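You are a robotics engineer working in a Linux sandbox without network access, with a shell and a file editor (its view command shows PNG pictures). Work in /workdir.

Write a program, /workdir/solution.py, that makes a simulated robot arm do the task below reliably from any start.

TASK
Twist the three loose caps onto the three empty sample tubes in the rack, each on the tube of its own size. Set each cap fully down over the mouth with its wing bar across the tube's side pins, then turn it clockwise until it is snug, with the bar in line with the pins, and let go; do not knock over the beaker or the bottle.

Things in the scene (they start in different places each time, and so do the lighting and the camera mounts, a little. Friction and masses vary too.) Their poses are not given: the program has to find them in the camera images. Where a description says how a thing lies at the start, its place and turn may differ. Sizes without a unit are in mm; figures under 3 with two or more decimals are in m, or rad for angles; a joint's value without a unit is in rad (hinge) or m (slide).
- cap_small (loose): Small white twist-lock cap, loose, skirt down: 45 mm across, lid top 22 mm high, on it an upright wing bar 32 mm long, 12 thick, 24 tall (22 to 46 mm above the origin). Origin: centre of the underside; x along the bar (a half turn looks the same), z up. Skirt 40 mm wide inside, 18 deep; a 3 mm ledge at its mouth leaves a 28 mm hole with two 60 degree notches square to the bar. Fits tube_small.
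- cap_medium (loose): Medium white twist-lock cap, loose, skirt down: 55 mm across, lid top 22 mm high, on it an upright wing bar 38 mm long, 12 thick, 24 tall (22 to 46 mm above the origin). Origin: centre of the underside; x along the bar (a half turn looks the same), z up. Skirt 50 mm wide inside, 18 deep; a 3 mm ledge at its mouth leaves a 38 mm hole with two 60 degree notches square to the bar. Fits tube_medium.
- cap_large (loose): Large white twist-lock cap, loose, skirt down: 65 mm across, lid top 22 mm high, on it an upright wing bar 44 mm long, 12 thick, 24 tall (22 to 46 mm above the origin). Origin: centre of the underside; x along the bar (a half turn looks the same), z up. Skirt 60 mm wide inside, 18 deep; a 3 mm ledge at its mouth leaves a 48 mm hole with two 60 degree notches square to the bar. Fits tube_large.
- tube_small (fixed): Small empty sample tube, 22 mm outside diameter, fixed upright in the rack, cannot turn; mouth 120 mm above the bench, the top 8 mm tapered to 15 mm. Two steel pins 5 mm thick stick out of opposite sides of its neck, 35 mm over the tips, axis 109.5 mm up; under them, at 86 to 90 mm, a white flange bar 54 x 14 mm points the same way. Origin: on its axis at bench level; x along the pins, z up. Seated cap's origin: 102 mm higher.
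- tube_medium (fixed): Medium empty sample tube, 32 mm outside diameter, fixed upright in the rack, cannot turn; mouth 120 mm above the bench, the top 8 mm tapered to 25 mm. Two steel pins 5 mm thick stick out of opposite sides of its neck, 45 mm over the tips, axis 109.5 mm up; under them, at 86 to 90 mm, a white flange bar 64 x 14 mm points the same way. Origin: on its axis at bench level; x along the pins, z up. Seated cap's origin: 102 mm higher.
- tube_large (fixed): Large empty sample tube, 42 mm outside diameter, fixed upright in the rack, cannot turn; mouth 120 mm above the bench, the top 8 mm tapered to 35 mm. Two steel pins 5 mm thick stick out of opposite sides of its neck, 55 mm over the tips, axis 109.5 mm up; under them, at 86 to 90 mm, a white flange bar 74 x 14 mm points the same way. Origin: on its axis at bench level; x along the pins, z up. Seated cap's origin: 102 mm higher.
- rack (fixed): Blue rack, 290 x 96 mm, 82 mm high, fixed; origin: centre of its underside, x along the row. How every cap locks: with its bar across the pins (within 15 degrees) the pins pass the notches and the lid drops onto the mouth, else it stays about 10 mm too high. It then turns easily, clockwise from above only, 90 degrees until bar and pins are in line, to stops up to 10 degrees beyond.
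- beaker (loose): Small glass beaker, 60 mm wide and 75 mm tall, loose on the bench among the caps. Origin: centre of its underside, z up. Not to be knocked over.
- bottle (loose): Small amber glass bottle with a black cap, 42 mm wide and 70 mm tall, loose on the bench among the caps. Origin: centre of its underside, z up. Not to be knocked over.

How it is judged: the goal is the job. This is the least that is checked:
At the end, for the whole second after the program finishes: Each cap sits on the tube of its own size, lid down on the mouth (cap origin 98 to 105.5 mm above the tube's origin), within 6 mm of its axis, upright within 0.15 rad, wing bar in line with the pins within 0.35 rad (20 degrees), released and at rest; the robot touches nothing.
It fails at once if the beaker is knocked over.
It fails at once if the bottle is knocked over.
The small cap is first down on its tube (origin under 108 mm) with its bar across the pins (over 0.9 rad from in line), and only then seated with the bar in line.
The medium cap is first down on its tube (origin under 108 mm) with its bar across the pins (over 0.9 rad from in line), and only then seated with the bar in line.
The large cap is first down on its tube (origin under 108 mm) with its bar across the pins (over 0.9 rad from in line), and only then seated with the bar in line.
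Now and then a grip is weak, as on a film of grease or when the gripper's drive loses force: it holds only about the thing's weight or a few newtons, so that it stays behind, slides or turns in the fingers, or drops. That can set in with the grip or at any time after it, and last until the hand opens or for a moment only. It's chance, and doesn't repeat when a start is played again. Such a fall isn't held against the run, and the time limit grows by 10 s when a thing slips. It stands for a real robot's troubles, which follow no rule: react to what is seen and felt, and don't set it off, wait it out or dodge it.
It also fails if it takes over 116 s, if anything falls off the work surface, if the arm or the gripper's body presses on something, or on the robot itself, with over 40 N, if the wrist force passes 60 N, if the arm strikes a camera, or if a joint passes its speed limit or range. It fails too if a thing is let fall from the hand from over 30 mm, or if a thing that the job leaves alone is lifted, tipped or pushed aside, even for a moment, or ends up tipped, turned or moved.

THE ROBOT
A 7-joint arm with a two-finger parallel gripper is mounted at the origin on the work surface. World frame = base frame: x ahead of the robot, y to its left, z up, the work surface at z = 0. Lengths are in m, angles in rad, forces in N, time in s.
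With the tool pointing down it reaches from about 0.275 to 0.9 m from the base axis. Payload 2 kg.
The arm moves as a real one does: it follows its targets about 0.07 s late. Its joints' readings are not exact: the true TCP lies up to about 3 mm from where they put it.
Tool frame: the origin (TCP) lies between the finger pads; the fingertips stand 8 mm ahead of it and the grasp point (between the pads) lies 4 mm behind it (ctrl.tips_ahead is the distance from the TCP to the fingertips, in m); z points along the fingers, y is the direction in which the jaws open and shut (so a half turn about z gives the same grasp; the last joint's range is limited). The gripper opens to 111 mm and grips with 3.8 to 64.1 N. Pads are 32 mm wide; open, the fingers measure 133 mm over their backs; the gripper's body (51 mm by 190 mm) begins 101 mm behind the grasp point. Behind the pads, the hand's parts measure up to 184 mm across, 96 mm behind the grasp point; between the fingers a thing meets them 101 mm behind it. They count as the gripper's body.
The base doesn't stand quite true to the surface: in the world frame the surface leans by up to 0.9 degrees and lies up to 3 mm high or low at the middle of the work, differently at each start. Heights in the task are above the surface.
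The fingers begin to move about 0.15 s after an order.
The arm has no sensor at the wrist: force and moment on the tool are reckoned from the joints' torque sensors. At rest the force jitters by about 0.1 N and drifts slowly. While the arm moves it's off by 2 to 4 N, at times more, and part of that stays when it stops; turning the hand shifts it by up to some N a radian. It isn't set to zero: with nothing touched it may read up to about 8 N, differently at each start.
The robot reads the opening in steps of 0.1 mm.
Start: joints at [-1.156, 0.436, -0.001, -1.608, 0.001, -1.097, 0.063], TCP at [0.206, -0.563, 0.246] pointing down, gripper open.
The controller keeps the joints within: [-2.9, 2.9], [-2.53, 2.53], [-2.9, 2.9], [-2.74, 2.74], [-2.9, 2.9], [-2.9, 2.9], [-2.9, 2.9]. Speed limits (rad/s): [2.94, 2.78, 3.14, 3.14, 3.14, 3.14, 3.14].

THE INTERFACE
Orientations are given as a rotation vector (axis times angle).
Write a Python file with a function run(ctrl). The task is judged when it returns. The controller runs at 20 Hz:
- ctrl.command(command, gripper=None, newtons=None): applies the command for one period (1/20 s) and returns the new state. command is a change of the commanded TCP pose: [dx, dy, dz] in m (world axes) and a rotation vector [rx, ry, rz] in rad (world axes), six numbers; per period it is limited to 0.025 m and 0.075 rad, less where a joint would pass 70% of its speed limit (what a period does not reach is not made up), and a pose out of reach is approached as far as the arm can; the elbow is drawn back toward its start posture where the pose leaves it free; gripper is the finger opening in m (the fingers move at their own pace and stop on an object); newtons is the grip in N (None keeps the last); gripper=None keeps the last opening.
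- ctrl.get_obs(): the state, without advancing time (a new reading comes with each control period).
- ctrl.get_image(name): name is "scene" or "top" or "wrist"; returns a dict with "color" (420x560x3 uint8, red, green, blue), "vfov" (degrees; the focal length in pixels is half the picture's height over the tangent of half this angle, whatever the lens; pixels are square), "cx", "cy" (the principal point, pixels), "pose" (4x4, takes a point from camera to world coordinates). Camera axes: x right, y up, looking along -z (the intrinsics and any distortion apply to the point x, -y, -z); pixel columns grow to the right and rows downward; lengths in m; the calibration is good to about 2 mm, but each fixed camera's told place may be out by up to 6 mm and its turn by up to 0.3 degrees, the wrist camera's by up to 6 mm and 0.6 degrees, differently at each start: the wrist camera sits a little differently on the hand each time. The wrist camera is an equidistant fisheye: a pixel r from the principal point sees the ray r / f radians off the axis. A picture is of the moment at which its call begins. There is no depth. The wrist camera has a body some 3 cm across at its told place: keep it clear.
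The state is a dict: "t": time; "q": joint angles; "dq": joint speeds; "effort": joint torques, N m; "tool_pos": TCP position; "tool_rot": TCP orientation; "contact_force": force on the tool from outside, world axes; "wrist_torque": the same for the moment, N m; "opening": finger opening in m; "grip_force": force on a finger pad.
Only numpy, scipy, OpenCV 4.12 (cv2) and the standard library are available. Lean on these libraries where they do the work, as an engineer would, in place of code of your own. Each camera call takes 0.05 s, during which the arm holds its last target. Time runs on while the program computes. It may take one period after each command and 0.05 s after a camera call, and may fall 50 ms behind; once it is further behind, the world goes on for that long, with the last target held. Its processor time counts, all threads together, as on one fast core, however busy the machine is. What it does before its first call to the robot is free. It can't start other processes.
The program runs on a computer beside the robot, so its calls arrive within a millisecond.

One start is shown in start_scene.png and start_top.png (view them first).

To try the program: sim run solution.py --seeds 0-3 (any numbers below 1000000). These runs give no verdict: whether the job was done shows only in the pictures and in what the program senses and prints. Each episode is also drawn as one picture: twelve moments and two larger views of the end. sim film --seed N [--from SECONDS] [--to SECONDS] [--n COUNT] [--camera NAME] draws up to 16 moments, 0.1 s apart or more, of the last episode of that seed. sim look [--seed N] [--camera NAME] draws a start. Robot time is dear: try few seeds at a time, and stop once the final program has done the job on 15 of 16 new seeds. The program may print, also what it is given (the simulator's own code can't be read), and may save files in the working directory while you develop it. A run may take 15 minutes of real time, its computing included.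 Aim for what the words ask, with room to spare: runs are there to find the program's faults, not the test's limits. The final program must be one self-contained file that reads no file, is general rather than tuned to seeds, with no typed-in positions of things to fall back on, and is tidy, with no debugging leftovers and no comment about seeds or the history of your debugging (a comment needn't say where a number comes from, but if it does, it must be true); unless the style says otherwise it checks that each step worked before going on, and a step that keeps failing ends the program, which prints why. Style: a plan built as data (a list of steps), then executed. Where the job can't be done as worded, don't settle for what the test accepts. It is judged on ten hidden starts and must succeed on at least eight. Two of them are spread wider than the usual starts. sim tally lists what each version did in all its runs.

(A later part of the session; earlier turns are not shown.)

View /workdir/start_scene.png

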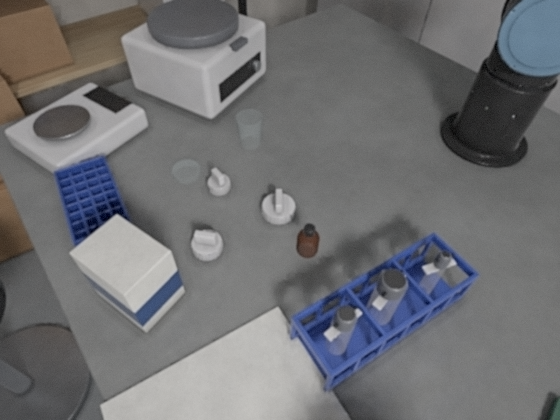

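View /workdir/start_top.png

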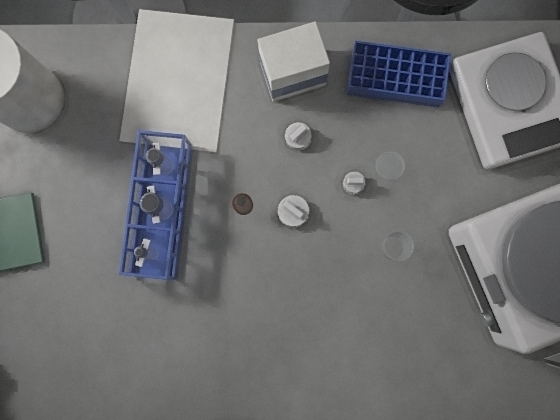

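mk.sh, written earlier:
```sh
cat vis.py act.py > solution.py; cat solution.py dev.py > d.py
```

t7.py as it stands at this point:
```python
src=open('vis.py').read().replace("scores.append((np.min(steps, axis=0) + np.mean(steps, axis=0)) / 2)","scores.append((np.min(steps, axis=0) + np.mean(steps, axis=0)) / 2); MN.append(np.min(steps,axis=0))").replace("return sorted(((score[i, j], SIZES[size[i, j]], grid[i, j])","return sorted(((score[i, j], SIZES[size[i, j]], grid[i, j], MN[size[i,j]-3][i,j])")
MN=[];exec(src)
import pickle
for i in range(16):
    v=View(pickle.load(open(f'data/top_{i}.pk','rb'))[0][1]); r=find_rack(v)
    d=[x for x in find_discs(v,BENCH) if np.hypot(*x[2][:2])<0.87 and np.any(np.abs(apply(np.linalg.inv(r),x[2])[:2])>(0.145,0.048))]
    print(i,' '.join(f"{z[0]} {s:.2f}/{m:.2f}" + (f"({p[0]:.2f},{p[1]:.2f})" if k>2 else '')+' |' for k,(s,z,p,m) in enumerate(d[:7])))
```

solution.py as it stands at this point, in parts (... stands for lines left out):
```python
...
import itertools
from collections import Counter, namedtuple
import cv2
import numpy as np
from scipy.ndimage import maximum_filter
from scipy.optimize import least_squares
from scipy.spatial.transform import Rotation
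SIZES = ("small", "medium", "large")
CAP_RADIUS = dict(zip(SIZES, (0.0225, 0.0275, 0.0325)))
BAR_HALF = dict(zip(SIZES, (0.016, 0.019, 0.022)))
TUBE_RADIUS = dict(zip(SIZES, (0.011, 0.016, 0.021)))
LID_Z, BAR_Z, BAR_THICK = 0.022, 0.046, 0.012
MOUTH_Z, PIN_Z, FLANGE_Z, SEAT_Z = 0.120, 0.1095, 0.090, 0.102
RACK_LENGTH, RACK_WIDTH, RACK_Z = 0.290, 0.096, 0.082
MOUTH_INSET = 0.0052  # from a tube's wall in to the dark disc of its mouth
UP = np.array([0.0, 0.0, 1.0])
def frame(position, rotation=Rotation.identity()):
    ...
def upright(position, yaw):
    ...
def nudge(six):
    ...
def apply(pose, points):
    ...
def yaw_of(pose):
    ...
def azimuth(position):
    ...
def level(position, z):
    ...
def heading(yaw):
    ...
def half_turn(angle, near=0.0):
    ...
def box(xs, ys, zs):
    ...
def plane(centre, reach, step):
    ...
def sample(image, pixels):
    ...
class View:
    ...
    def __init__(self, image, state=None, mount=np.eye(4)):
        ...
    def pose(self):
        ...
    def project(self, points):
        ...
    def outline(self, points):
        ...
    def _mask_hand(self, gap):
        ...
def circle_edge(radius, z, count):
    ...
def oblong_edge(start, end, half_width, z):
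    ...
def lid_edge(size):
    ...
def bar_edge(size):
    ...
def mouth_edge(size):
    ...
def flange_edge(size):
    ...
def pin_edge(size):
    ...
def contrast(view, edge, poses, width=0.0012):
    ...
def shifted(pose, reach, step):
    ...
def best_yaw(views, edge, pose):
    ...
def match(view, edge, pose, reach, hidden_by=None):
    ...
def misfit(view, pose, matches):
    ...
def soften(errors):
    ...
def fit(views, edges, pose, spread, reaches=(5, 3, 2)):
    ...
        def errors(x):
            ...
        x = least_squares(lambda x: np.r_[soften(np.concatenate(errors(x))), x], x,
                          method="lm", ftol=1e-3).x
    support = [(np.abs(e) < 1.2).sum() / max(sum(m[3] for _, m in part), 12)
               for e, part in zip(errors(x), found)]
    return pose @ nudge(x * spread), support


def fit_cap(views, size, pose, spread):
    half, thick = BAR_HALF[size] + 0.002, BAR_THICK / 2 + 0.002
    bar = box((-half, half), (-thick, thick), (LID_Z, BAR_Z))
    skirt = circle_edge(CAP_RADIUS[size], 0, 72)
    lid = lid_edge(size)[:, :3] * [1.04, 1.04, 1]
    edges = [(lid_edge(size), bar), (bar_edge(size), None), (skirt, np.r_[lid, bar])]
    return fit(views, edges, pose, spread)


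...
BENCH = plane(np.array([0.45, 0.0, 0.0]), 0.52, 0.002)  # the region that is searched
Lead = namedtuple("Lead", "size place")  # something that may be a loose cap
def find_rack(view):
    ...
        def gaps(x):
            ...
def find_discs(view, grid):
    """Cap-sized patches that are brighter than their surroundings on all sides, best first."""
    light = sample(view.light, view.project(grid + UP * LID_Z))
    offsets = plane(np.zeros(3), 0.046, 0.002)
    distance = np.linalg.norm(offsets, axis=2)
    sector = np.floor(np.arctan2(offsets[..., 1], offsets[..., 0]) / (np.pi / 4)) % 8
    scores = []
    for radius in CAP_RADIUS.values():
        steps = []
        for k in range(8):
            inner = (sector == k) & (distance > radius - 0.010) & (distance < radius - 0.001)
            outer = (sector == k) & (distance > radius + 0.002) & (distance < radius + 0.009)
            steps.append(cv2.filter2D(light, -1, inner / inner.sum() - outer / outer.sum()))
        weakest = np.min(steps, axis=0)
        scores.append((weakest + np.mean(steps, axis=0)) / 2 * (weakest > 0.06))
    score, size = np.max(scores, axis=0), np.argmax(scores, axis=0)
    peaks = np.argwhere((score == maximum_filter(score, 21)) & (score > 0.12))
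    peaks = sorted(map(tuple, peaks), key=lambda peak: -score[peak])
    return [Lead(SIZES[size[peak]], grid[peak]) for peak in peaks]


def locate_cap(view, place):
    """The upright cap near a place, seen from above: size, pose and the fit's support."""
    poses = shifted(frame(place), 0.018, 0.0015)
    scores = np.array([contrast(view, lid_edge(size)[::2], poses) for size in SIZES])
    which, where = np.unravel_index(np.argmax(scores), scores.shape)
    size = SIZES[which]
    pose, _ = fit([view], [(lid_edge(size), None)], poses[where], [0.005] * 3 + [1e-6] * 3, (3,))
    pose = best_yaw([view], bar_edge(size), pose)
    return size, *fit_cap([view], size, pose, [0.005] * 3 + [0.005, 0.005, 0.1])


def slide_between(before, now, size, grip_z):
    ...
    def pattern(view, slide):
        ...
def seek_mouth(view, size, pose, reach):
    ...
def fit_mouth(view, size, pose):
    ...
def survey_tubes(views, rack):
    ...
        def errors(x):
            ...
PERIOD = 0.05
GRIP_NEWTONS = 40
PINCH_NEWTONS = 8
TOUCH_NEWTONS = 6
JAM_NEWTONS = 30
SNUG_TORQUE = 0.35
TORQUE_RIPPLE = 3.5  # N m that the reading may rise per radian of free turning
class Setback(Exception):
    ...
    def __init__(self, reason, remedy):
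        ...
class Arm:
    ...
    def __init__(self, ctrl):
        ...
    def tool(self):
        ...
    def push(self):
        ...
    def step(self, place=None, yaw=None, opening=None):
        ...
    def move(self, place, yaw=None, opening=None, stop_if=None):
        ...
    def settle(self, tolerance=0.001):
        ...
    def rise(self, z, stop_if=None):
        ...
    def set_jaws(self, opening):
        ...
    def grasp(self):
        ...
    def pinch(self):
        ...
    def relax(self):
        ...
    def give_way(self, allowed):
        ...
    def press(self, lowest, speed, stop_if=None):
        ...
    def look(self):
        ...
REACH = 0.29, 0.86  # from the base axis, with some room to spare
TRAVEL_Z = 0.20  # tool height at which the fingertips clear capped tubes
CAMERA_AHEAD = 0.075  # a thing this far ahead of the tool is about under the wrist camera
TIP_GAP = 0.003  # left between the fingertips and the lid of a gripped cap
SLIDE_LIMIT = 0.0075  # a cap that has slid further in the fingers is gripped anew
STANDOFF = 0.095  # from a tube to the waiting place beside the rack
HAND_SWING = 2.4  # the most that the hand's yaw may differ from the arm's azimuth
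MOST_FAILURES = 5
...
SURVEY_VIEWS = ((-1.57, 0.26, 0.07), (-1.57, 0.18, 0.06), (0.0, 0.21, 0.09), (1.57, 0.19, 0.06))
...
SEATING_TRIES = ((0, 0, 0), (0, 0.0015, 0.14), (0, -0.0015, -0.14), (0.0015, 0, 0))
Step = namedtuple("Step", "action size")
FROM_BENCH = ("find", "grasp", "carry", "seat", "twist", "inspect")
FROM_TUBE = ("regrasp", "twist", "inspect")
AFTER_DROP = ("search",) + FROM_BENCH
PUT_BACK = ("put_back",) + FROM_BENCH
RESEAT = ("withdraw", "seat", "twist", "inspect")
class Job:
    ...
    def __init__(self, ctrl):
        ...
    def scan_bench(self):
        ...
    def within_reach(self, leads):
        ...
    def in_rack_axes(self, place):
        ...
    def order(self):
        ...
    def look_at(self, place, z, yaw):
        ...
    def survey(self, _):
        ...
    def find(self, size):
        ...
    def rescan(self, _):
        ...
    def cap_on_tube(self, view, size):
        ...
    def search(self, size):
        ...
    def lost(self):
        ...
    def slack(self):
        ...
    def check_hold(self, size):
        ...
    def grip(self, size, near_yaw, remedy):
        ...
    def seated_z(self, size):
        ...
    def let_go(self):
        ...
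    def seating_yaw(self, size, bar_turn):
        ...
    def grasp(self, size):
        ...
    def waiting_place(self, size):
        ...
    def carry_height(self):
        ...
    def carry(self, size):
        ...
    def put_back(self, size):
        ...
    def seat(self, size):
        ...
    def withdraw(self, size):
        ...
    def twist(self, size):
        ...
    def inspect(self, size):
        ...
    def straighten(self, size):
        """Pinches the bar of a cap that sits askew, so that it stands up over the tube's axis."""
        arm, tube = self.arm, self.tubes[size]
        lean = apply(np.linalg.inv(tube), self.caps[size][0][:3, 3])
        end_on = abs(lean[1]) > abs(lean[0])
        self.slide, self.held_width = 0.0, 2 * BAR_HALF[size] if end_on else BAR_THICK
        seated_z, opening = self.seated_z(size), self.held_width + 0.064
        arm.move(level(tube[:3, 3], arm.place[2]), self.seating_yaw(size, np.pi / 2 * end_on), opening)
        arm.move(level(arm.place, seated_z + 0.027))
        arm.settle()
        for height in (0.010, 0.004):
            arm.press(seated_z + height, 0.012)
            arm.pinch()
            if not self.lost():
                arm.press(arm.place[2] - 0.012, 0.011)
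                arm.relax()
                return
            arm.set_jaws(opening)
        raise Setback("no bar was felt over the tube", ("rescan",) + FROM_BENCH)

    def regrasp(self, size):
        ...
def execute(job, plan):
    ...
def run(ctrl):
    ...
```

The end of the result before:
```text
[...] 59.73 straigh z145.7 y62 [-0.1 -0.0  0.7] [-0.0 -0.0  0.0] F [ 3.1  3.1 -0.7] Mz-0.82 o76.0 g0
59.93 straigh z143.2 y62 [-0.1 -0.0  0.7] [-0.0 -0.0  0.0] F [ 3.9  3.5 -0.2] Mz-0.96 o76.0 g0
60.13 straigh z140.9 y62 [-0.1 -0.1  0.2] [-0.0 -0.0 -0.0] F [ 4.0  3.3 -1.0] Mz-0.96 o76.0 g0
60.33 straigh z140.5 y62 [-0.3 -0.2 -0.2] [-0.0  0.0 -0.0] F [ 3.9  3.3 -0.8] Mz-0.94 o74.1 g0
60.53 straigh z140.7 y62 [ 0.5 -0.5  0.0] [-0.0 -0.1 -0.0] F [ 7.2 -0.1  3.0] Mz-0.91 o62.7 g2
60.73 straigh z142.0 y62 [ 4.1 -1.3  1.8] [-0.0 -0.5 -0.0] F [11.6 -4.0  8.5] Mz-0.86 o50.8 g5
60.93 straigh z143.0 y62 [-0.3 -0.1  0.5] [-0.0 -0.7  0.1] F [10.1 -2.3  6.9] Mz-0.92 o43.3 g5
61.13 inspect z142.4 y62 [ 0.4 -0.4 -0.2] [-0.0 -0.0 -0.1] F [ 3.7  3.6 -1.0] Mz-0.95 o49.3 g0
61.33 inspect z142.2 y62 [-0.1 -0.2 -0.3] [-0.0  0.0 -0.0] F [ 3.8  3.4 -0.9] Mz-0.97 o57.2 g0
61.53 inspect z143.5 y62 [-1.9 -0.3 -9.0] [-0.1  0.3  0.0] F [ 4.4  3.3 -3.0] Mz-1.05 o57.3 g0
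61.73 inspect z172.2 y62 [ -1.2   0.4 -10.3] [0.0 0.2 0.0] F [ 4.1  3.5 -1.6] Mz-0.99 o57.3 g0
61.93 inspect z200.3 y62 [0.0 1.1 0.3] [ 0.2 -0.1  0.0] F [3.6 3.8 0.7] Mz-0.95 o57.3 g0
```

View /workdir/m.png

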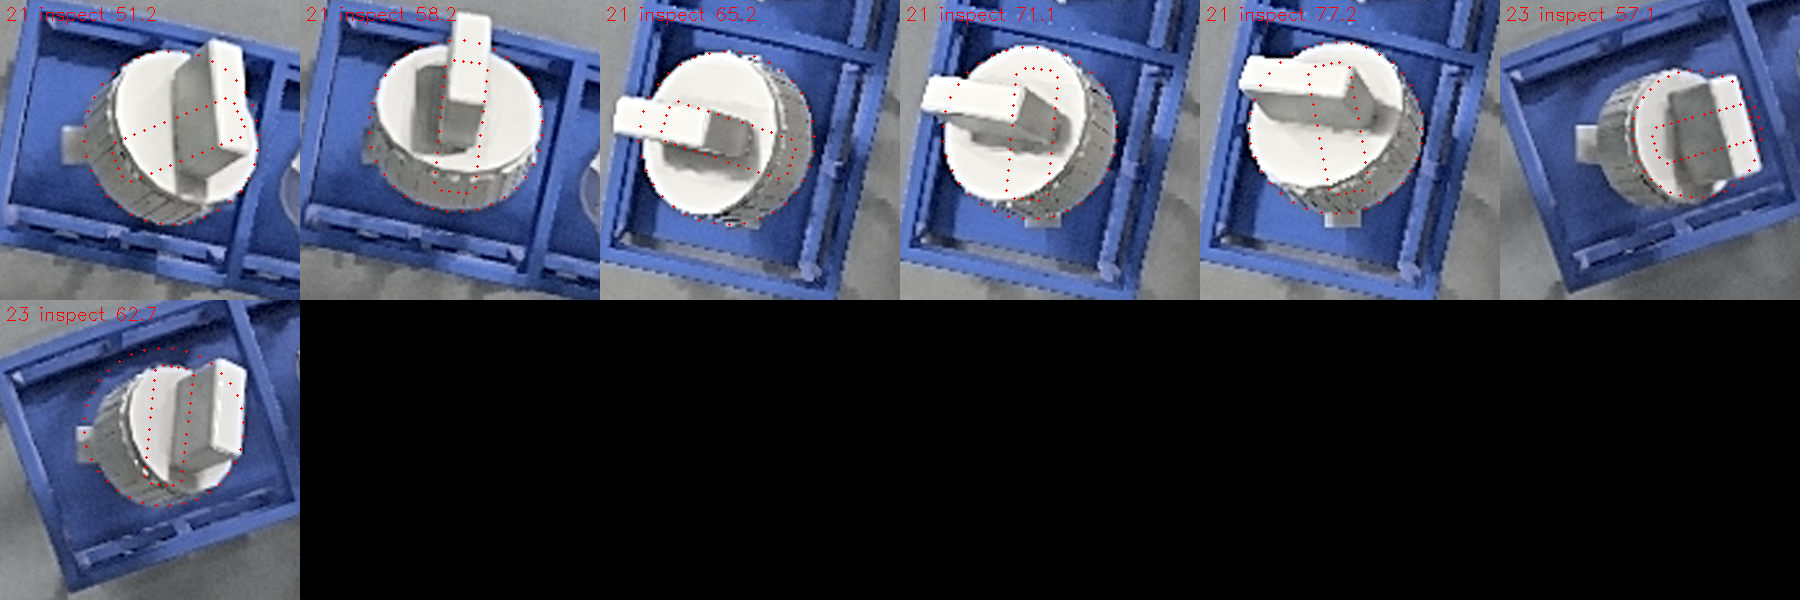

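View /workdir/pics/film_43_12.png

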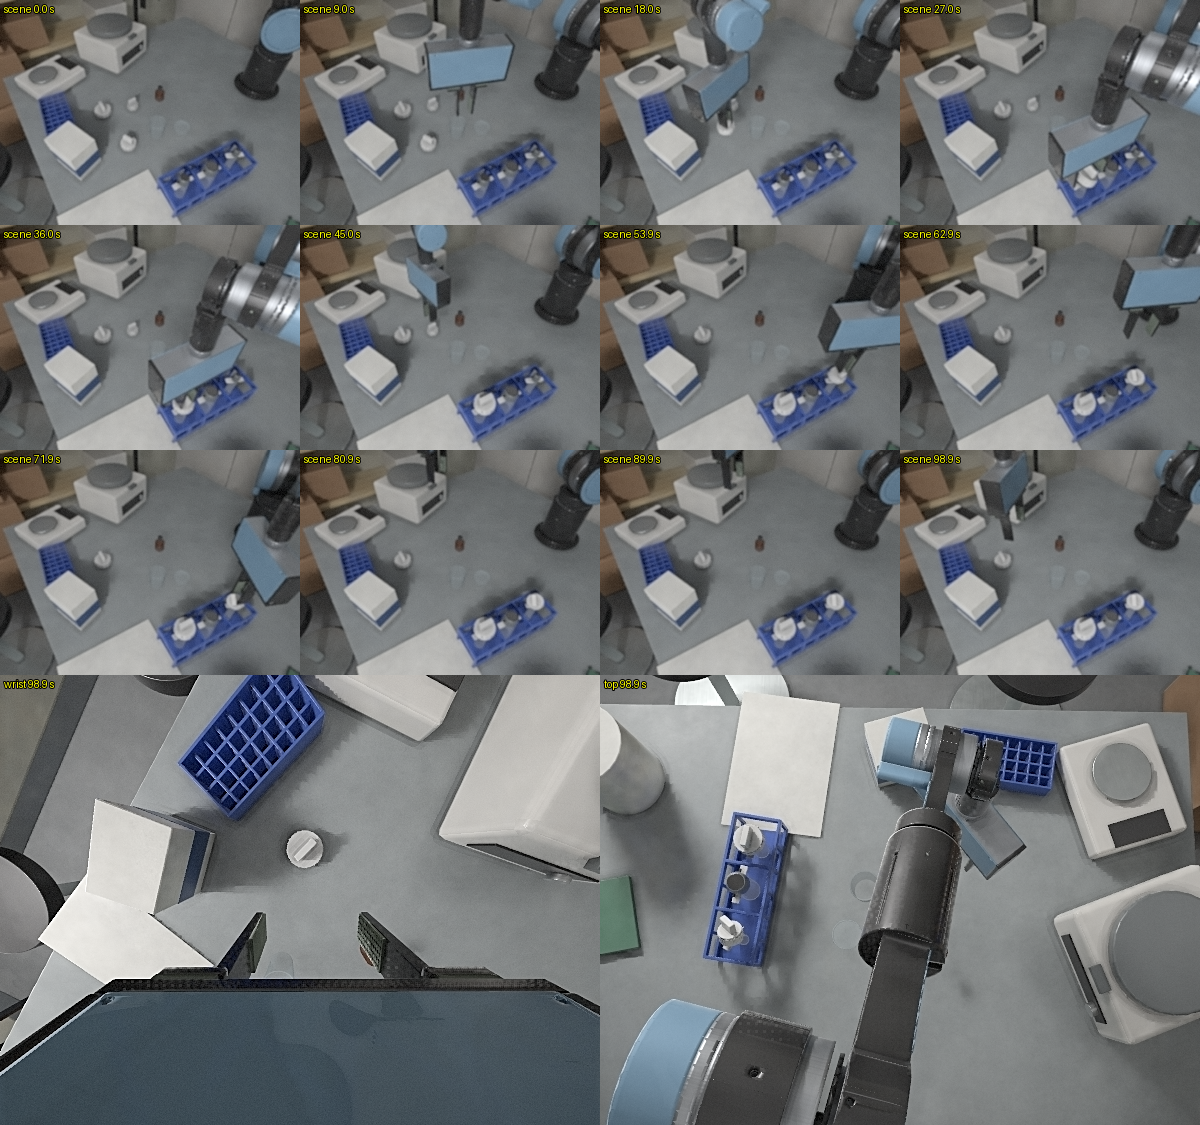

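```bash
cd /workdir; sed -i 's/raise Setback("no bar was felt over the tube", ("rescan",) + FROM_BENCH)/raise Setback("no bar was felt over the tube", AFTER_DROP)/' act.py; sh mk.sh; sed -n '/- the arm$/,$p' solution.py; awk 'length>105' solution.py; python3 -m pyflakes solution.py
```

```text
# ---------------------------------------------------------------- the arm

PERIOD = 0.05
GRIP_NEWTONS = 40
PINCH_NEWTONS = 8
TOUCH_NEWTONS = 6
JAM_NEWTONS = 30
SNUG_TORQUE = 0.35
TORQUE_RIPPLE = 3.5  # N m that the reading may rise per radian of free turning


class Setback(Exception):
    """A step went wrong. `remedy` lists the actions that replace the cap's remaining ones."""

    def __init__(self, reason, remedy):
        super().__init__(reason)
        self.remedy = remedy


class Arm:
    """Moves the hand, pointing down, and keeps track of its commanded place and yaw."""

    def __init__(self, ctrl):
        self.ctrl, self.state = ctrl, ctrl.get_obs()
        self.place, self.rotation = self.tool[:3, 3], Rotation.from_rotvec(self.state["tool_rot"])
        self.yaw = yaw_of(self.tool)
        self.mount = np.eye(4)
        self.newtons = GRIP_NEWTONS
        self.free_force = self.state["contact_force"]

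    @property
    def tool(self):
        return frame(self.state["tool_pos"], Rotation.from_rotvec(self.state["tool_rot"]))

    @property
    def push(self):
        """The force on the tool, less what was read in the free before the last press."""
        return self.state["contact_force"] - self.free_force

    def step(self, place=None, yaw=None, opening=None):
        place = self.place if place is None else place
        yaw = self.yaw if yaw is None else yaw
        rotation = Rotation.from_euler("xz", (np.pi, yaw))
        change = np.r_[place - self.place, (rotation * self.rotation.inv()).as_rotvec()]
        self.state = self.ctrl.command(change, opening, self.newtons)
        self.place, self.yaw, self.rotation = place, yaw, rotation

    def move(self, place, yaw=None, opening=None, stop_if=None):
        """A smooth straight move. Brakes and returns False as soon as stop_if() holds."""
        start, start_yaw = self.place, self.yaw
        shift, turn = place - start, 0.0 if yaw is None else yaw - start_yaw
        distance, wrist = np.linalg.norm(shift), turn - azimuth(place) + azimuth(start)
        seconds = max(distance / 0.3, np.sqrt(distance / 0.22), abs(turn), abs(wrist) / 1.2, 0.2)
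        count = int(np.ceil(seconds / PERIOD))
        phase = (np.arange(count) + 0.5) / count
        pace = np.sin(np.pi / 2 * np.minimum(np.minimum(phase, 1 - phase) / 0.3, 1)) ** 2
        for share in pace / pace.sum():
            self.step(self.place + share * shift, self.yaw + share * turn, opening)
            if stop_if and stop_if():
                for brake in (0.8, 0.55, 0.3, 0.1):
                    self.step(self.place + brake * share * shift, self.yaw + brake * share * turn)
                return False
        return True

    def settle(self, tolerance=0.001):
        """Waits for the hand to reach its target, and makes up any shortfall."""
        for _ in range(12):
            before = self.state["tool_pos"]
            self.step()
            miss = self.place - self.state["tool_pos"]
            twist = (self.rotation * Rotation.from_rotvec(self.state["tool_rot"]).inv()).as_rotvec()
            if max(np.linalg.norm(miss), 2 * np.linalg.norm(self.state["tool_pos"] - before),
                   np.linalg.norm(twist) / 10) < tolerance:
                return
        if np.linalg.norm(miss) > 0.003 or np.linalg.norm(twist) > 0.02:
            for _ in range(10):
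                self.state = self.ctrl.command(np.r_[miss, twist] / 10)

    def rise(self, z, stop_if=None):
        return self.place[2] >= z or self.move(level(self.place, z), stop_if=stop_if)

    def set_jaws(self, opening):
        """Orders an opening and waits until the fingers have stopped."""
        for count in range(30):
            before = self.state["opening"]
            self.step(opening=opening)
            if count >= 5 and abs(self.state["opening"] - before) < 0.0002:
                break

    def grasp(self):
        self.newtons = GRIP_NEWTONS
        self.set_jaws(0.0)

    def pinch(self):
        """Closes the fingers slowly and lightly, and no further if they push the hand aside."""
        self.newtons = PINCH_NEWTONS
        for opening in np.arange(self.state["opening"], 0, -0.003):
            self.step(opening=opening)
            if np.linalg.norm(self.push) > 2 * TOUCH_NEWTONS:
                return
        self.set_jaws(0.0)

    def relax(self):
        """Takes the load off the hand by moving the target to where the hand is."""
        self.step(self.state["tool_pos"] + UP * 0.0002, half_turn(yaw_of(self.tool), self.yaw))

    def give_way(self, allowed):
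        """One period's shift that relieves the force beyond what is allowed along each axis."""
        excess = self.push - np.clip(self.push, -np.array(allowed), allowed)
        return np.clip(2e-5 * excess, -3e-4, 3e-4)

    def press(self, lowest, speed, stop_if=None):
        """Creeps down, giving way sideways, until it touches something; says whether it did."""
        self.free_force = self.state["contact_force"]
        while self.place[2] > lowest and not (stop_if and stop_if()):
            if self.push[2] > TOUCH_NEWTONS or np.linalg.norm(self.push) > JAM_NEWTONS:
                self.step(level(self.place, self.state["tool_pos"][2] + 0.0002))
                return True
            self.step(self.place + self.give_way((4, 4, np.inf)) - UP * speed * PERIOD)
        return False

    def look(self):
        self.state = self.ctrl.get_obs()
        return View(self.ctrl.get_image("wrist"), self.state, self.mount)


# ---------------------------------------------------------------- the job

REACH = 0.29, 0.86  # from the base axis, with some room to spare
TRAVEL_Z = 0.20  # tool height at which the fingertips clear capped tubes
CAMERA_AHEAD = 0.075  # a thing this far ahead of the tool is about under the wrist camera
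TIP_GAP = 0.003  # left between the fingertips and the lid of a gripped cap
SLIDE_LIMIT = 0.0075  # a cap that has slid further in the fingers is gripped anew
STANDOFF = 0.095  # from a tube to the waiting place beside the rack
HAND_SWING = 2.4  # the most that the hand's yaw may differ from the arm's azimuth
MOST_FAILURES = 5

# Where the hand looks at the rack from: yaw against the row, height, distance back from the middle.
SURVEY_VIEWS = ((-1.57, 0.26, 0.07), (-1.57, 0.18, 0.06), (0.0, 0.21, 0.09), (1.57, 0.19, 0.06))
# Changes of aim for repeated tries at seating: along the bar, across it, and in yaw.
SEATING_TRIES = ((0, 0, 0), (0, 0.0015, 0.14), (0, -0.0015, -0.14), (0.0015, 0, 0))

Step = namedtuple("Step", "action size")

FROM_BENCH = ("find", "grasp", "carry", "seat", "twist", "inspect")
FROM_TUBE = ("regrasp", "twist", "inspect")
AFTER_DROP = ("search",) + FROM_BENCH
PUT_BACK = ("put_back",) + FROM_BENCH
RESEAT = ("withdraw", "seat", "twist", "inspect")


class Job:
    """What is known of the scene, and the plan's actions. Each action takes a cap's size."""

    def __init__(self, ctrl):
        self.ctrl, self.arm = ctrl, Arm(ctrl)
        self.home = self.arm.place, self.arm.yaw
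        self.grip_z = LID_Z + ctrl.tips_ahead + TIP_GAP  # of the tool above a held cap's origin
        self.rack = self.tubes = None
        self.leads = []  # likeliest first
        self.survey_views = []
        self.caps = {}  # the pose in which each cap was last seen
        self.strayed = set()  # caps that have fallen, and so may lie close to something
        self.end_on = set()  # caps to be gripped by the ends of the bar, for want of room
        self.seating_tries = Counter()
        self.snug = set()
        self.height_errors = []  # felt less seen heights of lids
        self.held_width = self.bar_turn = self.grip_view = self.picked_at = self.slide = None

    # -- finding things

    def scan_bench(self):
        top = View(self.ctrl.get_image("top"))
        if self.rack is None:
            self.rack = find_rack(top)
        if self.rack is not None:
            self.leads = self.within_reach(find_discs(top, BENCH))

    def within_reach(self, leads):
        rack = np.array([RACK_LENGTH, RACK_WIDTH]) / 2 + 0.012
        return [lead for lead in leads if REACH[0] < np.linalg.norm(lead.place[:2]) < REACH[1]
                and np.any(np.abs(self.in_rack_axes(lead.place)[:2]) > rack)]

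    def in_rack_axes(self, place):
        return apply(np.linalg.inv(self.rack), place)

    def order(self):
        """Caps near the rack go first, while no capped tube is in the hand's way."""
        gaps = {size: abs(self.in_rack_axes(place)[1]) for size, place in reversed(self.leads)}
        return sorted(SIZES, key=lambda size: gaps.get(size, np.inf))

    def look_at(self, place, z, yaw):
        self.arm.rise(TRAVEL_Z)
        self.arm.move(level(place - CAMERA_AHEAD * heading(yaw), z), yaw)
        self.arm.settle(0.002)
        return self.arm.look()

    def survey(self, _):
        row, aside = yaw_of(self.rack), 0.007 * len(self.survey_views)
        for turn, z, back in SURVEY_VIEWS:
            self.arm.move(level(self.rack[:3, 3] - back * heading(row + turn) - aside * heading(row), z),
                          row + turn, opening=0.03)
            self.arm.settle(0.002)
            self.survey_views.append(self.arm.look())
        result = survey_tubes(self.survey_views, self.rack)
        if result is None:
            raise Setback("the tubes' mouths cannot be made out", ("survey",))
        self.arm.mount, self.tubes = result

    def find(self, size):
        """Visits the likeliest leads until the wrist camera shows the cap, standing upright."""
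        for lead in sorted(self.leads[:4], key=lambda lead: lead.size != size)[:3]:
            self.leads = [other for other in self.leads if other is not lead]
            yaw = np.clip(self.arm.yaw, azimuth(lead.place) - 0.5, azimuth(lead.place) + 1.0)
            view = self.look_at(lead.place, TRAVEL_Z, yaw)
            seen, pose, (lid, bar, _) = locate_cap(view, lead.place)
            if lid > 0.7 and bar > 0.45:
                self.leads.insert(0, Lead(seen, level(pose[:3, 3], 0)))
                if seen == size:
                    self.caps[size] = pose, view
                    return
        raise Setback("no upright cap of this size is to be seen", ("rescan",) + FROM_BENCH)

    def rescan(self, _):
        """Takes a new top picture, with the arm out of the way."""
        self.arm.rise(self.home[0][2])
        self.arm.move(*self.home)
        self.scan_bench()

    def cap_on_tube(self, view, size):
        """The cap's pose and whether it stands upright, if the view shows it on its tube."""
        tube = self.tubes[size]
        seat = tube[:3, 3] + UP * SEAT_Z
        _, mouth = fit_mouth(view, size, seek_mouth(view, size, tube, 0.004)[1])
        seen, cap, (lid, bar, _) = locate_cap(view, seat)
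        off_axis = np.linalg.norm((cap[:3, 3] - seat)[:2])
        if mouth > 0.75 or lid < 0.4 or off_axis > 0.025:
            return None, False
        if size in self.snug:
            return cap, off_axis < 0.008
        return cap, seen == size and off_axis < 0.005 and lid > 0.7 and bar > 0.45

    def search(self, size):
        """Looks for a dropped cap on its tube and on the bench below the hand."""
        place = level(self.arm.place, 0)
        self.arm.set_jaws(0.03)
        view = self.look_at(place, 0.26, self.arm.yaw)
        near_tube = np.linalg.norm((place - self.tubes[size][:3, 3])[:2]) < 0.06
        if near_tube and self.cap_on_tube(view, size)[0] is not None:
            raise Setback("the cap fell onto its tube", ("inspect",))
        self.strayed.add(size)
        near = self.within_reach(find_discs(view, plane(place, 0.2, 0.002)))
        self.leads = [lead for lead in near if lead.size == size][:1] + self.leads
        if all(lead.size != size for lead in self.leads[:1]):
            raise Setback("the cap is not below the hand", ("rescan",) + FROM_BENCH)

    # -- holding

    def lost(self):
        return self.arm.state["opening"] < self.held_width - 0.003

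    def slack(self):
        return self.lost() or self.arm.state["grip_force"] < GRIP_NEWTONS / 2

    def check_hold(self, size):
        """Checks by feel and by sight that the cap is still where it was gripped."""
        view = self.arm.look()
        if self.lost():
            raise Setback("the cap dropped", AFTER_DROP)
        self.slide = slide_between(self.grip_view, view, size, self.grip_z)
        if self.slack():
            raise Setback("the grip is weak", PUT_BACK)
        if self.slide > SLIDE_LIMIT:
            raise Setback("the cap has slid in the fingers", PUT_BACK)
        return view

    def grip(self, size, near_yaw, remedy):
        """Feels for the cap's lid with the fingertips, then closes the fingers on its bar."""
        arm, (cap, first_view) = self.arm, self.caps[size]
        self.bar_turn = np.pi / 2 if size in self.end_on else 0.0
        width = 2 * BAR_HALF[size] if size in self.end_on else BAR_THICK
        opening = width + (0.008 if size in self.end_on | self.strayed else 0.014)
        yaw = half_turn(yaw_of(cap) + self.bar_turn, near_yaw)
        arm.move(level(cap[:3, 3], arm.place[2]), yaw, opening)
        arm.move(cap[:3, 3] + UP * 0.105)
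        arm.settle(0.002)
        cap, (lid, _, _) = fit_cap([first_view, arm.look()], size, cap, [0.004] * 3 + [0.005, 0.005, 0.1])
        if lid < 0.55:
            raise Setback("the cap is not where it was seen", remedy)
        seen_z = cap[2, 3] + self.grip_z - TIP_GAP
        lid_z = seen_z + np.mean(self.height_errors or [0.0])
        creep = RACK_Z - LID_Z + 0.008 if size in self.strayed else BAR_Z - LID_Z + 0.007
        arm.move(level(cap[:3, 3], lid_z + creep), half_turn(yaw_of(cap) + self.bar_turn, yaw))
        arm.settle()
        touched = arm.press(lid_z - 0.011, 0.009)
        if not touched:
            raise Setback("no lid was felt", remedy)
        if arm.place[2] > lid_z + 0.0105:
            self.end_on ^= {size}
            raise Setback("the hand is blocked above the lid", remedy)
        self.height_errors.append(arm.place[2] - seen_z)
        arm.move(arm.place + UP * TIP_GAP)
        arm.grasp()
        self.held_width = width
        if self.slack() or arm.state["opening"] > width + 0.002:
            arm.set_jaws(opening)
            raise Setback("the fingers have no firm hold of the bar", remedy)
        self.grip_view = arm.look()
        self.slide = 0.0

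    def seated_z(self, size):
        """The tool's height when the held cap is down on its tube."""
        return self.tubes[size][2, 3] + np.mean(self.height_errors) + SEAT_Z + self.grip_z + self.slide

    def let_go(self):
        self.arm.set_jaws(max(self.held_width, self.arm.state["opening"]) + 0.014)

    def seating_yaw(self, size, bar_turn):
        """The hand's yaw that lays the bar across the pins and leaves room for the twist."""
        tube = self.tubes[size]
        return half_turn(yaw_of(tube) + np.pi / 2 + bar_turn, azimuth(tube[:3, 3]) + HAND_SWING - np.pi / 2)

    # -- the actions on a cap

    def grasp(self, size):
        place = self.caps[size][0][:3, 3]
        room = HAND_SWING - np.pi / 2
        wanted = self.seating_yaw(size, np.pi / 2 * (size in self.end_on))
        self.grip(size, np.clip(wanted, azimuth(place) - room, azimuth(place) + room), FROM_BENCH)
        self.picked_at = self.arm.place - UP * self.grip_z, self.arm.yaw
        self.leads = [lead for lead in self.leads if np.linalg.norm((lead.place - place)[:2]) > 0.03]

    def waiting_place(self, size):
        """Beside the rack on the side the cap came from, with the cap above the tubes' mouths."""
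        side = np.sign(self.in_rack_axes(self.picked_at[0])[1])
        place = self.tubes[size][:3, 3] + side * STANDOFF * self.rack[:3, 1]
        return level(place, max(self.seated_z(size) + 0.034, self.carry_height()))

    def carry_height(self):
        """The tool height at which a held cap clears the glassware, or the capped tubes if near them."""
        near_rack = abs(self.in_rack_axes(self.picked_at[0])[1]) < STANDOFF
        return self.picked_at[0][2] + self.grip_z + (0.165 if near_rack else 0.10)

    def carry(self, size):
        arm = self.arm
        firm = arm.rise(self.carry_height(), self.slack)
        if firm:
            self.check_hold(size)
            firm = arm.move(self.waiting_place(size), self.seating_yaw(size, self.bar_turn),
                            stop_if=self.slack)
        if not firm:
            arm.settle(0.002)
            self.check_hold(size)
            raise Setback("the grip was weak for a moment, but held", ("carry", "seat", "twist", "inspect"))

    def put_back(self, size):
        arm, (place, yaw) = self.arm, self.picked_at
        low = place[2] + self.grip_z + 0.03
        if np.linalg.norm((arm.place - place)[:2]) > 0.005:
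            path = [level(place, self.carry_height()), level(place, low)]
        else:
            path = [level(place, min(low, arm.place[2]))]
        if not all(arm.move(point, yaw, stop_if=self.lost) for point in path):
            raise Setback("the cap dropped", AFTER_DROP)
        arm.settle(0.002)
        if arm.press(place[2] + self.grip_z - TIP_GAP / 2, 0.009, self.lost):
            arm.step(arm.place + UP * 0.001)
        self.let_go()
        self.leads.insert(0, Lead(size, level(place, 0)))

    def seat(self, size):
        arm, tube = self.arm, self.tubes[size]
        arm.settle(0.002)
        view = self.check_hold(size)
        closer, support = fit_mouth(view, size, seek_mouth(view, size, tube, 0.003)[1])
        along, across, turn = SEATING_TRIES[self.seating_tries[size] % len(SEATING_TRIES)]
        aim = apply(upright((closer if support > 0.7 else tube)[:3, 3], yaw_of(tube)), np.r_[across, along, 0])
        seated_z = self.seated_z(size)
        arm.move(level(aim, seated_z + 0.029), arm.yaw + turn)
        arm.settle()
        touched = arm.press(seated_z - 0.016, 0.011, self.lost)
        if self.lost():
            raise Setback("the cap dropped", AFTER_DROP)
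        if touched and arm.place[2] > seated_z + 0.006:
            self.slide = slide_between(self.grip_view, arm.look(), size, self.grip_z)
        if not touched or arm.place[2] > self.seated_z(size) + 0.006:
            self.seating_tries[size] += 1
            raise Setback("the cap does not go down on the mouth",
                          ("withdraw",) + PUT_BACK if self.seating_tries[size] == 2 else RESEAT)

    def withdraw(self, size):
        """Takes a cap that sits too high off the tube again."""
        arm = self.arm
        for _ in range(25):
            arm.step(arm.place + UP * 0.0005)
            if arm.push[2] < -JAM_NEWTONS / 2:
                raise Setback("the cap is caught under the pins", ("inspect",))
        place = self.waiting_place(size)
        arm.rise(place[2] + 0.012)
        if self.lost():
            raise Setback("the cap stayed on the tube", ("inspect",))
        arm.move(level(place, arm.place[2]), self.seating_yaw(size, self.bar_turn))

    def twist(self, size):
        """Turns clockwise, slowly at the end, until the torque of the stops is felt."""
        arm = self.arm
        past_pins = half_turn(arm.yaw + self.bar_turn - yaw_of(self.tubes[size]), 1.1)
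        in_line = arm.yaw - past_pins
        for _ in range(3):
            arm.step(arm.place + UP * 0.0001)
        felt = [arm.state["wrist_torque"][2] + TORQUE_RIPPLE * arm.yaw]
        while arm.yaw > in_line - 0.38 and np.linalg.norm(arm.push) < JAM_NEWTONS:
            if abs(arm.state["opening"] - self.held_width) > 0.0015:
                break
            if felt[-1] - min(felt[-10:]) > SNUG_TORQUE:
                if arm.yaw - in_line < 0.15:
                    self.snug.add(size)
                break
            rate = np.clip(0.3 + 3 * (arm.yaw - in_line - 0.08), 0.3, 1.0)
            arm.step(arm.place + arm.give_way((14, 14, 5)), arm.yaw - rate * PERIOD)
            felt.append(arm.state["wrist_torque"][2] + TORQUE_RIPPLE * arm.yaw)
        arm.relax()
        for _ in range(3):
            arm.step(yaw=arm.yaw + 0.005)

    def inspect(self, size):
        """Lets go, and looks at the cap from above."""
        tube = self.tubes[size]
        self.let_go()
        view = self.look_at(tube[:3, 3], TRAVEL_Z + 0.02, self.arm.yaw)
        cap, level_there = self.cap_on_tube(view, size)
        self.caps[size] = cap, view
        if not level_there:
            self.snug.discard(size)
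            if cap is None:
                raise Setback("the cap is not on its tube", AFTER_DROP)
            raise Setback("the cap sits askew on its tube", ("straighten", "inspect"))
        if size not in self.snug or abs(half_turn(yaw_of(cap) - yaw_of(tube))) > 0.3:
            self.snug.discard(size)
            raise Setback("the cap is not yet snug with its bar in line", FROM_TUBE)

    def straighten(self, size):
        """Pinches the bar of a cap that sits askew, so that it stands up over the tube's axis."""
        arm, tube = self.arm, self.tubes[size]
        lean = apply(np.linalg.inv(tube), self.caps[size][0][:3, 3])
        end_on = abs(lean[1]) > abs(lean[0])
        self.slide, self.held_width = 0.0, 2 * BAR_HALF[size] if end_on else BAR_THICK
        seated_z, opening = self.seated_z(size), self.held_width + 0.064
        arm.move(level(tube[:3, 3], arm.place[2]), self.seating_yaw(size, np.pi / 2 * end_on), opening)
        arm.move(level(arm.place, seated_z + 0.027))
        arm.settle()
        for height in (0.010, 0.004):
            arm.press(seated_z + height, 0.012)
            arm.pinch()
            if not self.lost():
                arm.press(arm.place[2] - 0.012, 0.011)
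                arm.relax()
                return
            arm.set_jaws(opening)
        raise Setback("no bar was felt over the tube", AFTER_DROP)

    def regrasp(self, size):
        tube = self.tubes[size]
        self.end_on.discard(size)
        self.strayed.discard(size)
        self.grip(size, azimuth(tube[:3, 3]) + HAND_SWING - np.pi / 2, ("inspect",))
        if self.arm.place[2] > self.seated_z(size) + 0.006:
            raise Setback("the cap sits too high", RESEAT)


def execute(job, plan):
    """Works through the plan; returns the reason if it had to give up."""
    failures = Counter()
    while plan:
        step, *plan = plan
        try:
            getattr(job, step.action)(step.size)
        except Setback as setback:
            report = f"{step.action} ({step.size or 'rack'}): {setback}"
            print(f"{job.arm.state['t']:.1f} s, {report}")
            failures[step] += 1
            if failures[step] >= MOST_FAILURES:
                return report
            plan = ([Step(action, step.size) for action in setback.remedy]
                    + [later for later in plan if later.size != step.size])
    return None


def run(ctrl):
    job = Job(ctrl)
    job.scan_bench()
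    if job.rack is None:
        print("Stopped: the top camera does not show the rack.")
        return
    plan = [Step("survey", None)] + [Step(action, size) for size in job.order() for action in FROM_BENCH]
    reason = execute(job, plan)
    print(f"Stopped, as this keeps failing: {reason}." if reason else "All three caps are on and snug.")
        cap, (lid, _, _) = fit_cap([first_view, arm.look()], size, cap, [0.004] * 3 + [0.005, 0.005, 0.1])
        return half_turn(yaw_of(tube) + np.pi / 2 + bar_turn, azimuth(tube[:3, 3]) + HAND_SWING - np.pi / 2)
            raise Setback("the grip was weak for a moment, but held", ("carry", "seat", "twist", "inspect"))
        aim = apply(upright((closer if support > 0.7 else tube)[:3, 3], yaw_of(tube)), np.r_[across, along, 0])
```

```bash
cd /workdir; python3 - <<'E'
def rep(a,b):
    global s
    assert s.count(a)==1,a
    s=s.replace(a,b)
def between(a,b,new):
    global s
    i=s.index(a);j=s.index(b,i); s=s[:i]+new+s[j:]
s=open('vis.py').read()
rep('''"""Cap-sized patches that are brighter than their surroundings on all sides, best first."""''','''"""Cap-sized bright patches, best first; those that stand out on all sides count double."""''')
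rep("        scores.append((weakest + np.mean(steps, axis=0)) / 2 * (weakest > 0.06))","        weight = np.select([weakest > 0.06, weakest > -0.02], [1.0, 0.5])\n        scores.append(weight * (weakest + np.mean(steps, axis=0)) / 2)")
rep("(score > 0.12)","(score > 0.055)")
open('vis.py','w').write(s)
s=open('act.py').read()
rep("        self.survey_views = []\n","        self.false_leads = []  # places where no cap was found\n        self.survey_views = []\n")
rep("self.caps = {}  # the pose in which each cap was last seen","self.caps = {}  # each cap's last seen pose, and the view that showed it")
rep('''            self.leads = self.within_reach(find_discs(top, BENCH))
''','''            self.leads = sorted(self.within_reach(find_discs(top, BENCH)), key=self.times_missed)

    def times_missed(self, lead):
        return sum(np.linalg.norm(lead.place - place) < 0.015 for place in self.false_leads)
''')
rep("view = self.look_at(lead.place, TRAVEL_Z, yaw)","view = self.look_at(lead.place, TRAVEL_Z + 0.02, yaw)")
rep('''            if lid > 0.7 and bar > 0.45:
                self.leads.insert(0, Lead(seen, level(pose[:3, 3], 0)))
                if seen == size:
                    self.caps[size] = pose, view
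                    return
''','''            if lid < 0.6 or bar < 0.45:
                self.false_leads.append(lead.place)
                continue
            self.leads.insert(0, Lead(seen, level(pose[:3, 3], 0)))
            if seen == size:
                self.caps[size] = pose, view
                return
''')
rep("        cap, (lid, _, _) = fit_cap([first_view, arm.look()], size, cap, [0.004] * 3 + [0.005, 0.005, 0.1])","        cap, (lid, _, _) = fit_cap([first_view, arm.look()], size, cap)")
rep('''        return half_turn(yaw_of(tube) + np.pi / 2 + bar_turn, azimuth(tube[:3, 3]) + HAND_SWING - np.pi / 2)''','''        return half_turn(yaw_of(tube) + np.pi / 2 + bar_turn, azimuth(tube[:3, 3]) + YAW_ROOM)''')
rep("azimuth(tube[:3, 3]) + HAND_SWING - np.pi / 2, (","azimuth(tube[:3, 3]) + YAW_ROOM, (")
rep("HAND_SWING = 2.4  # the most that the hand's yaw may differ from the arm's azimuth","YAW_ROOM = 0.83  # the hand's yaw stays within this and a quarter turn of the arm's azimuth")
between("        room = HAND_SWING","        self.picked_at = self.arm.place",'''        wanted = self.seating_yaw(size, np.pi / 2 * (size in self.end_on))
        self.grip(size, azimuth(place) + np.clip(wanted - azimuth(place), -YAW_ROOM, YAW_ROOM),
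                  FROM_BENCH)
''')
rep('''("carry", "seat", "twist", "inspect"))''','CARRY_ON)')
rep('''FROM_BENCH = ("find", "grasp", "carry", "seat", "twist", "inspect")
''','''CARRY_ON = ("carry", "seat", "twist", "inspect")
FROM_BENCH = ("find", "grasp") + CARRY_ON
''')
rep('''PUT_BACK = (''','''LOOK_AGAIN = ("rescan",) + FROM_BENCH
PUT_BACK = (''')
s=s.replace('''", ("rescan",) + FROM_BENCH)''','''", LOOK_AGAIN)''')
rep('''        aim = apply(upright((closer if support > 0.7 else tube)[:3, 3], yaw_of(tube)), np.r_[across, along, 0])
''','''        aim = apply(closer if support > 0.7 else tube, np.array([across, along, 0]))
''')
rep("    def grasp(self):\n","    def clamp(self):\n"); rep("arm.grasp()","arm.clamp()")
rep('''    def put_back(self, size):
''','''    def put_back(self, size):
        """Sets the cap down where it was picked up, to be gripped anew."""
''')
rep('''    def seat(self, size):
''','''    def seat(self, size):
        """Takes a close look at the tube, then lowers the cap until its lid is on the mouth."""
''')
rep('''    def carry(self, size):
''','''    def carry(self, size):
        """Takes the cap to the waiting place, stopping at once if the grip gives."""
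''')
rep('''    def regrasp(self, size):
''','''    def regrasp(self, size):
        """Grips a cap that is already on its tube."""
''')
open('act.py','w').write(s)
s=open('vis.py').read()
rep("def fit_cap(views, size, pose, spread):","def fit_cap(views, size, pose):\n    \"\"\"Refines an upright cap's pose; the supports are those of lid, bar and skirt.\"\"\"")
rep("return fit(views, edges, pose, spread)","return fit(views, edges, pose, [0.004] * 3 + [0.005, 0.005, 0.1])")
rep("fit_cap([view], size, pose, [0.005] * 3 + [0.005, 0.005, 0.1])","fit_cap([view], size, pose)")
open('vis.py','w').write(s)
E
cat > inj4.py <<'E'

DONE=[]
_carry=Job.carry
def _c(s,size):
    _carry(s,size)
    if not DONE:
        DONE.append(1); s.picked_at=(np.r_[0.675,0.03,s.picked_at[0][2]+0.003],0.3)
        s.arm.move(level(s.picked_at[0],0.2),0.3); s.arm.move(level(s.picked_at[0],0.075)); s.arm.settle(); s.arm.press(0.02,0.012); s.let_go(); s.rescan(size)
        print([(l.size[0],*l.place[:2].round(2).tolist()) for l in s.leads]); raise Setback('placed on paper',FROM_BENCH)
Job.carry=_c
E
sh mk.sh; cat d.py inj4.py > di.py; sim run di.py --seeds 1,9;  cat > t13.py <<'E'
exec(open('solution.py').read())
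import pickle
for i in range(16):
    v=View(pickle.load(open(f'data/top_{i}.pk','rb'))[0][1]); j=Job.__new__(Job); j.rack=find_rack(v)
    print([(l.size[0],*l.place[:2].round(2).tolist()) for l in j.within_reach(find_discs(v,BENCH))][:7])
E
python3 t13.py
```

```text
seed 1: ran (100.19 s, 1.29 s of it while the program computed)
  peaks (forces smoothed over 0.04 s; joint_speed as a share of its limit): {'wrist_N': 22.58, 'joint_speed': 0.48}
  printed:
    [('s', 0.41, -0.2), ('l', 0.57, -0.17), ('l', 0.81, -0.28), ('l', 0.8, -0.31), ('m', 0.67, 0.03), ('m', 0.81, -0.21), ('s', 0.73, 0.23), ('s', 0.36, -0.52), ('s', 0.68, 0.15), ('s', 0.64, -0.52)]
    29.5 s, carry (medium): placed on paper
    34.3 s, find (medium): no upright cap of this size is to be seen
    All three caps are on and snug.
    r_24 m: seat+0.1 sl0 xy1.7 tw-5 saw-4 z99 | s: seat-0.3 sl0 xy0.5 tw-6 saw-1 z103 | l: seat-1.7 sl0 xy0.6 tw-8 saw-5 z99 |
seed 9: ran (90.91 s, 0.91 s of it while the program computed)
  peaks (forces smoothed over 0.04 s; joint_speed as a share of its limit): {'wrist_N': 17.98, 'joint_speed': 0.47}
  printed:
    [('m', 0.39, -0.27), ('s', 0.54, -0.23), ('l', 0.68, 0.03), ('m', 0.56, 0.05), ('s', 0.46, 0.04), ('s', 0.42, 0.07), ('l', 0.42, -0.52), ('m', 0.55, 0.21)]
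    28.8 s, carry (large): placed on paper
    All three caps are on and snug.
    r_25 l: seat-2.0 sl0 xy1.2 tw-6 saw-5 z97 | s: seat-1.8 sl0 xy0.3 tw-4 saw+1 z101 | m: seat-3.5 sl0 xy0.5 tw-6 saw-4 z98 |
seed 1 drawn, picture: /workdir/pics/film_45_1.png
seed 9 drawn, picture: /workdir/pics/film_45_9.png
2 run
[('l', 0.7, -0.13), ('m', 0.47, -0.27), ('s', 0.57, -0.09), ('l', 0.43, -0.52), ('s', 0.65, 0.05), ('m', 0.69, 0.06), ('s', 0.7, 0.22)]
[('l', 0.45, -0.2), ('m', 0.54, -0.29), ('s', 0.67, -0.15), ('s', 0.67, 0.05), ('l', 0.56, -0.15), ('m', 0.7, 0.22), ('l', 0.4, -0.52)]
[('l', 0.57, -0.19), ('m', 0.43, -0.11), ('s', 0.68, -0.19), ('s', 0.7, 0.23), ('s', 0.4, 0.15), ('m', 0.62, 0.09), ('m', 0.52, 0.1)]
[('m', 0.42, -0.36), ('l', 0.59, -0.17), ('s', 0.49, -0.07), ('l', 0.48, -0.24), ('l', 0.42, -0.52), ('s', 0.67, -0.52)]
[('l', 0.43, 0.03), ('m', 0.5, -0.22), ('s', 0.52, -0.1), ('s', 0.73, 0.09), ('s', 0.68, 0.05), ('l', 0.42, -0.52), ('m', 0.48, -0.47)]
[('l', 0.42, -0.05), ('m', 0.52, -0.24), ('s', 0.46, -0.34), ('s', 0.69, 0.23), ('l', 0.42, -0.52), ('s', 0.68, -0.52)]
[('m', 0.39, -0.27), ('l', 0.67, -0.14), ('s', 0.54, -0.23), ('s', 0.56, 0.05), ('s', 0.42, 0.07), ('s', 0.46, 0.04), ('l', 0.7, 0.07)]
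[('m', 0.49, -0.08), ('l', 0.5, -0.27), ('s', 0.5, 0.01), ('l', 0.57, -0.34), ('l', 0.42, -0.52), ('s', 0.73, 0.22), ('s', 0.68, -0.52)]
[('l', 0.49, -0.31), ('s', 0.67, -0.04), ('m', 0.43, -0.03), ('s', 0.54, 0.05), ('l', 0.73, -0.17), ('m', 0.4, -0.52), ('s', 0.67, -0.52)]
[('l', 0.56, -0.27), ('m', 0.6, -0.38), ('s', 0.48, -0.09), ('l', 0.45, 0.08), ('s', 0.48, 0.08), ('s', 0.67, 0.06), ('l', 0.41, -0.52)]
[('l', 0.55, 0.03), ('m', 0.53, -0.12), ('s', 0.57, -0.22), ('s', 0.57, 0.1), ('s', 0.71, 0.23)]
[('l', 0.66, -0.27), ('m', 0.66, -0.07), ('s', 0.55, -0.22), ('s', 0.36, 0.17), ('l', 0.4, -0.52)]
[('l', 0.39, -0.22), ('m', 0.62, -0.13), ('s', 0.47, -0.15), ('s', 0.41, 0.08), ('l', 0.4, -0.52), ('s', 0.63, 0.23), ('s', 0.74, 0.22)]
[('m', 0.45, -0.22), ('l', 0.64, -0.26), ('s', 0.49, -0.33), ('l', 0.81, -0.29), ('s', 0.4, 0.18)]
[('l', 0.51, -0.04), ('m', 0.63, -0.11), ('s', 0.46, -0.2), ('s', 0.64, -0.52), ('l', 0.39, -0.52)]
[('l', 0.64, -0.22), ('m', 0.39, -0.38), ('s', 0.47, 0.02), ('s', 0.38, 0.12), ('m', 0.42, -0.52), ('s', 0.68, 0.06)]
```

```bash
cd /workdir; sed -i 's/self.leads\[:4\]/self.leads[:6]/' act.py; sh mk.sh; sim run solution.py --seeds 100-107
```

```text
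seed 100: ran (107.52 s, 0.68 s of it while the program computed)
  peaks (forces smoothed over 0.04 s; joint_speed as a share of its limit): {'wrist_N': 20.22, 'joint_speed': 0.49}
  printed:
    17.6 s, carry (small): the grip is weak
    30.8 s, carry (small): the grip is weak
    44.0 s, carry (small): the grip is weak
    All three caps are on and snug.
seed 101: ran (70.28 s, 0.68 s of it while the program computed)
  peaks (forces smoothed over 0.04 s; joint_speed as a share of its limit): {'wrist_N': 21.1, 'joint_speed': 0.47}
  printed:
    All three caps are on and snug.
seed 102: ran (69.75 s, 0.7 s of it while the program computed)
  peaks (forces smoothed over 0.04 s; joint_speed as a share of its limit): {'wrist_N': 20.3, 'joint_speed': 0.49}
  printed:
    All three caps are on and snug.
seed 103: ran (69.19 s, 0.69 s of it while the program computed)
  peaks (forces smoothed over 0.04 s; joint_speed as a share of its limit): {'wrist_N': 18.71, 'joint_speed': 0.48}
  printed:
    All three caps are on and snug.
seed 104: ran (84.16 s, 0.66 s of it while the program computed)
  peaks (forces smoothed over 0.04 s; joint_speed as a share of its limit): {'wrist_N': 19.72, 'joint_speed': 0.49}
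  printed:
    17.7 s, carry (large): the grip is weak
    All three caps are on and snug.
seed 105: ran (68.82 s, 0.67 s of it while the program computed)
  peaks (forces smoothed over 0.04 s; joint_speed as a share of its limit): {'wrist_N': 21.97, 'joint_speed': 0.48}
  printed:
    All three caps are on and snug.
seed 106: ran (84.08 s, 0.68 s of it while the program computed)
  peaks (forces smoothed over 0.04 s; joint_speed as a share of its limit): {'wrist_N': 16.68, 'joint_speed': 0.47}
  printed:
    38.3 s, carry (medium): the grip is weak
    All three caps are on and snug.
seed 107: ran (71.88 s, 0.68 s of it while the program computed)
  peaks (forces smoothed over 0.04 s; joint_speed as a share of its limit): {'wrist_N': 19.47, 'joint_speed': 0.48}
  printed:
    All three caps are on and snug.
seed 100 drawn, picture: /workdir/pics/film_53_100.png
seed 101 drawn, picture: /workdir/pics/film_53_101.png
seed 102 drawn, picture: /workdir/pics/film_53_102.png
seed 103 drawn, picture: /workdir/pics/film_53_103.png
seed 104 drawn, picture: /workdir/pics/film_53_104.png
seed 105 drawn, picture: /workdir/pics/film_53_105.png
seed 106 drawn, picture: /workdir/pics/film_53_106.png
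seed 107 drawn, picture: /workdir/pics/film_53_107.png
8 run
```

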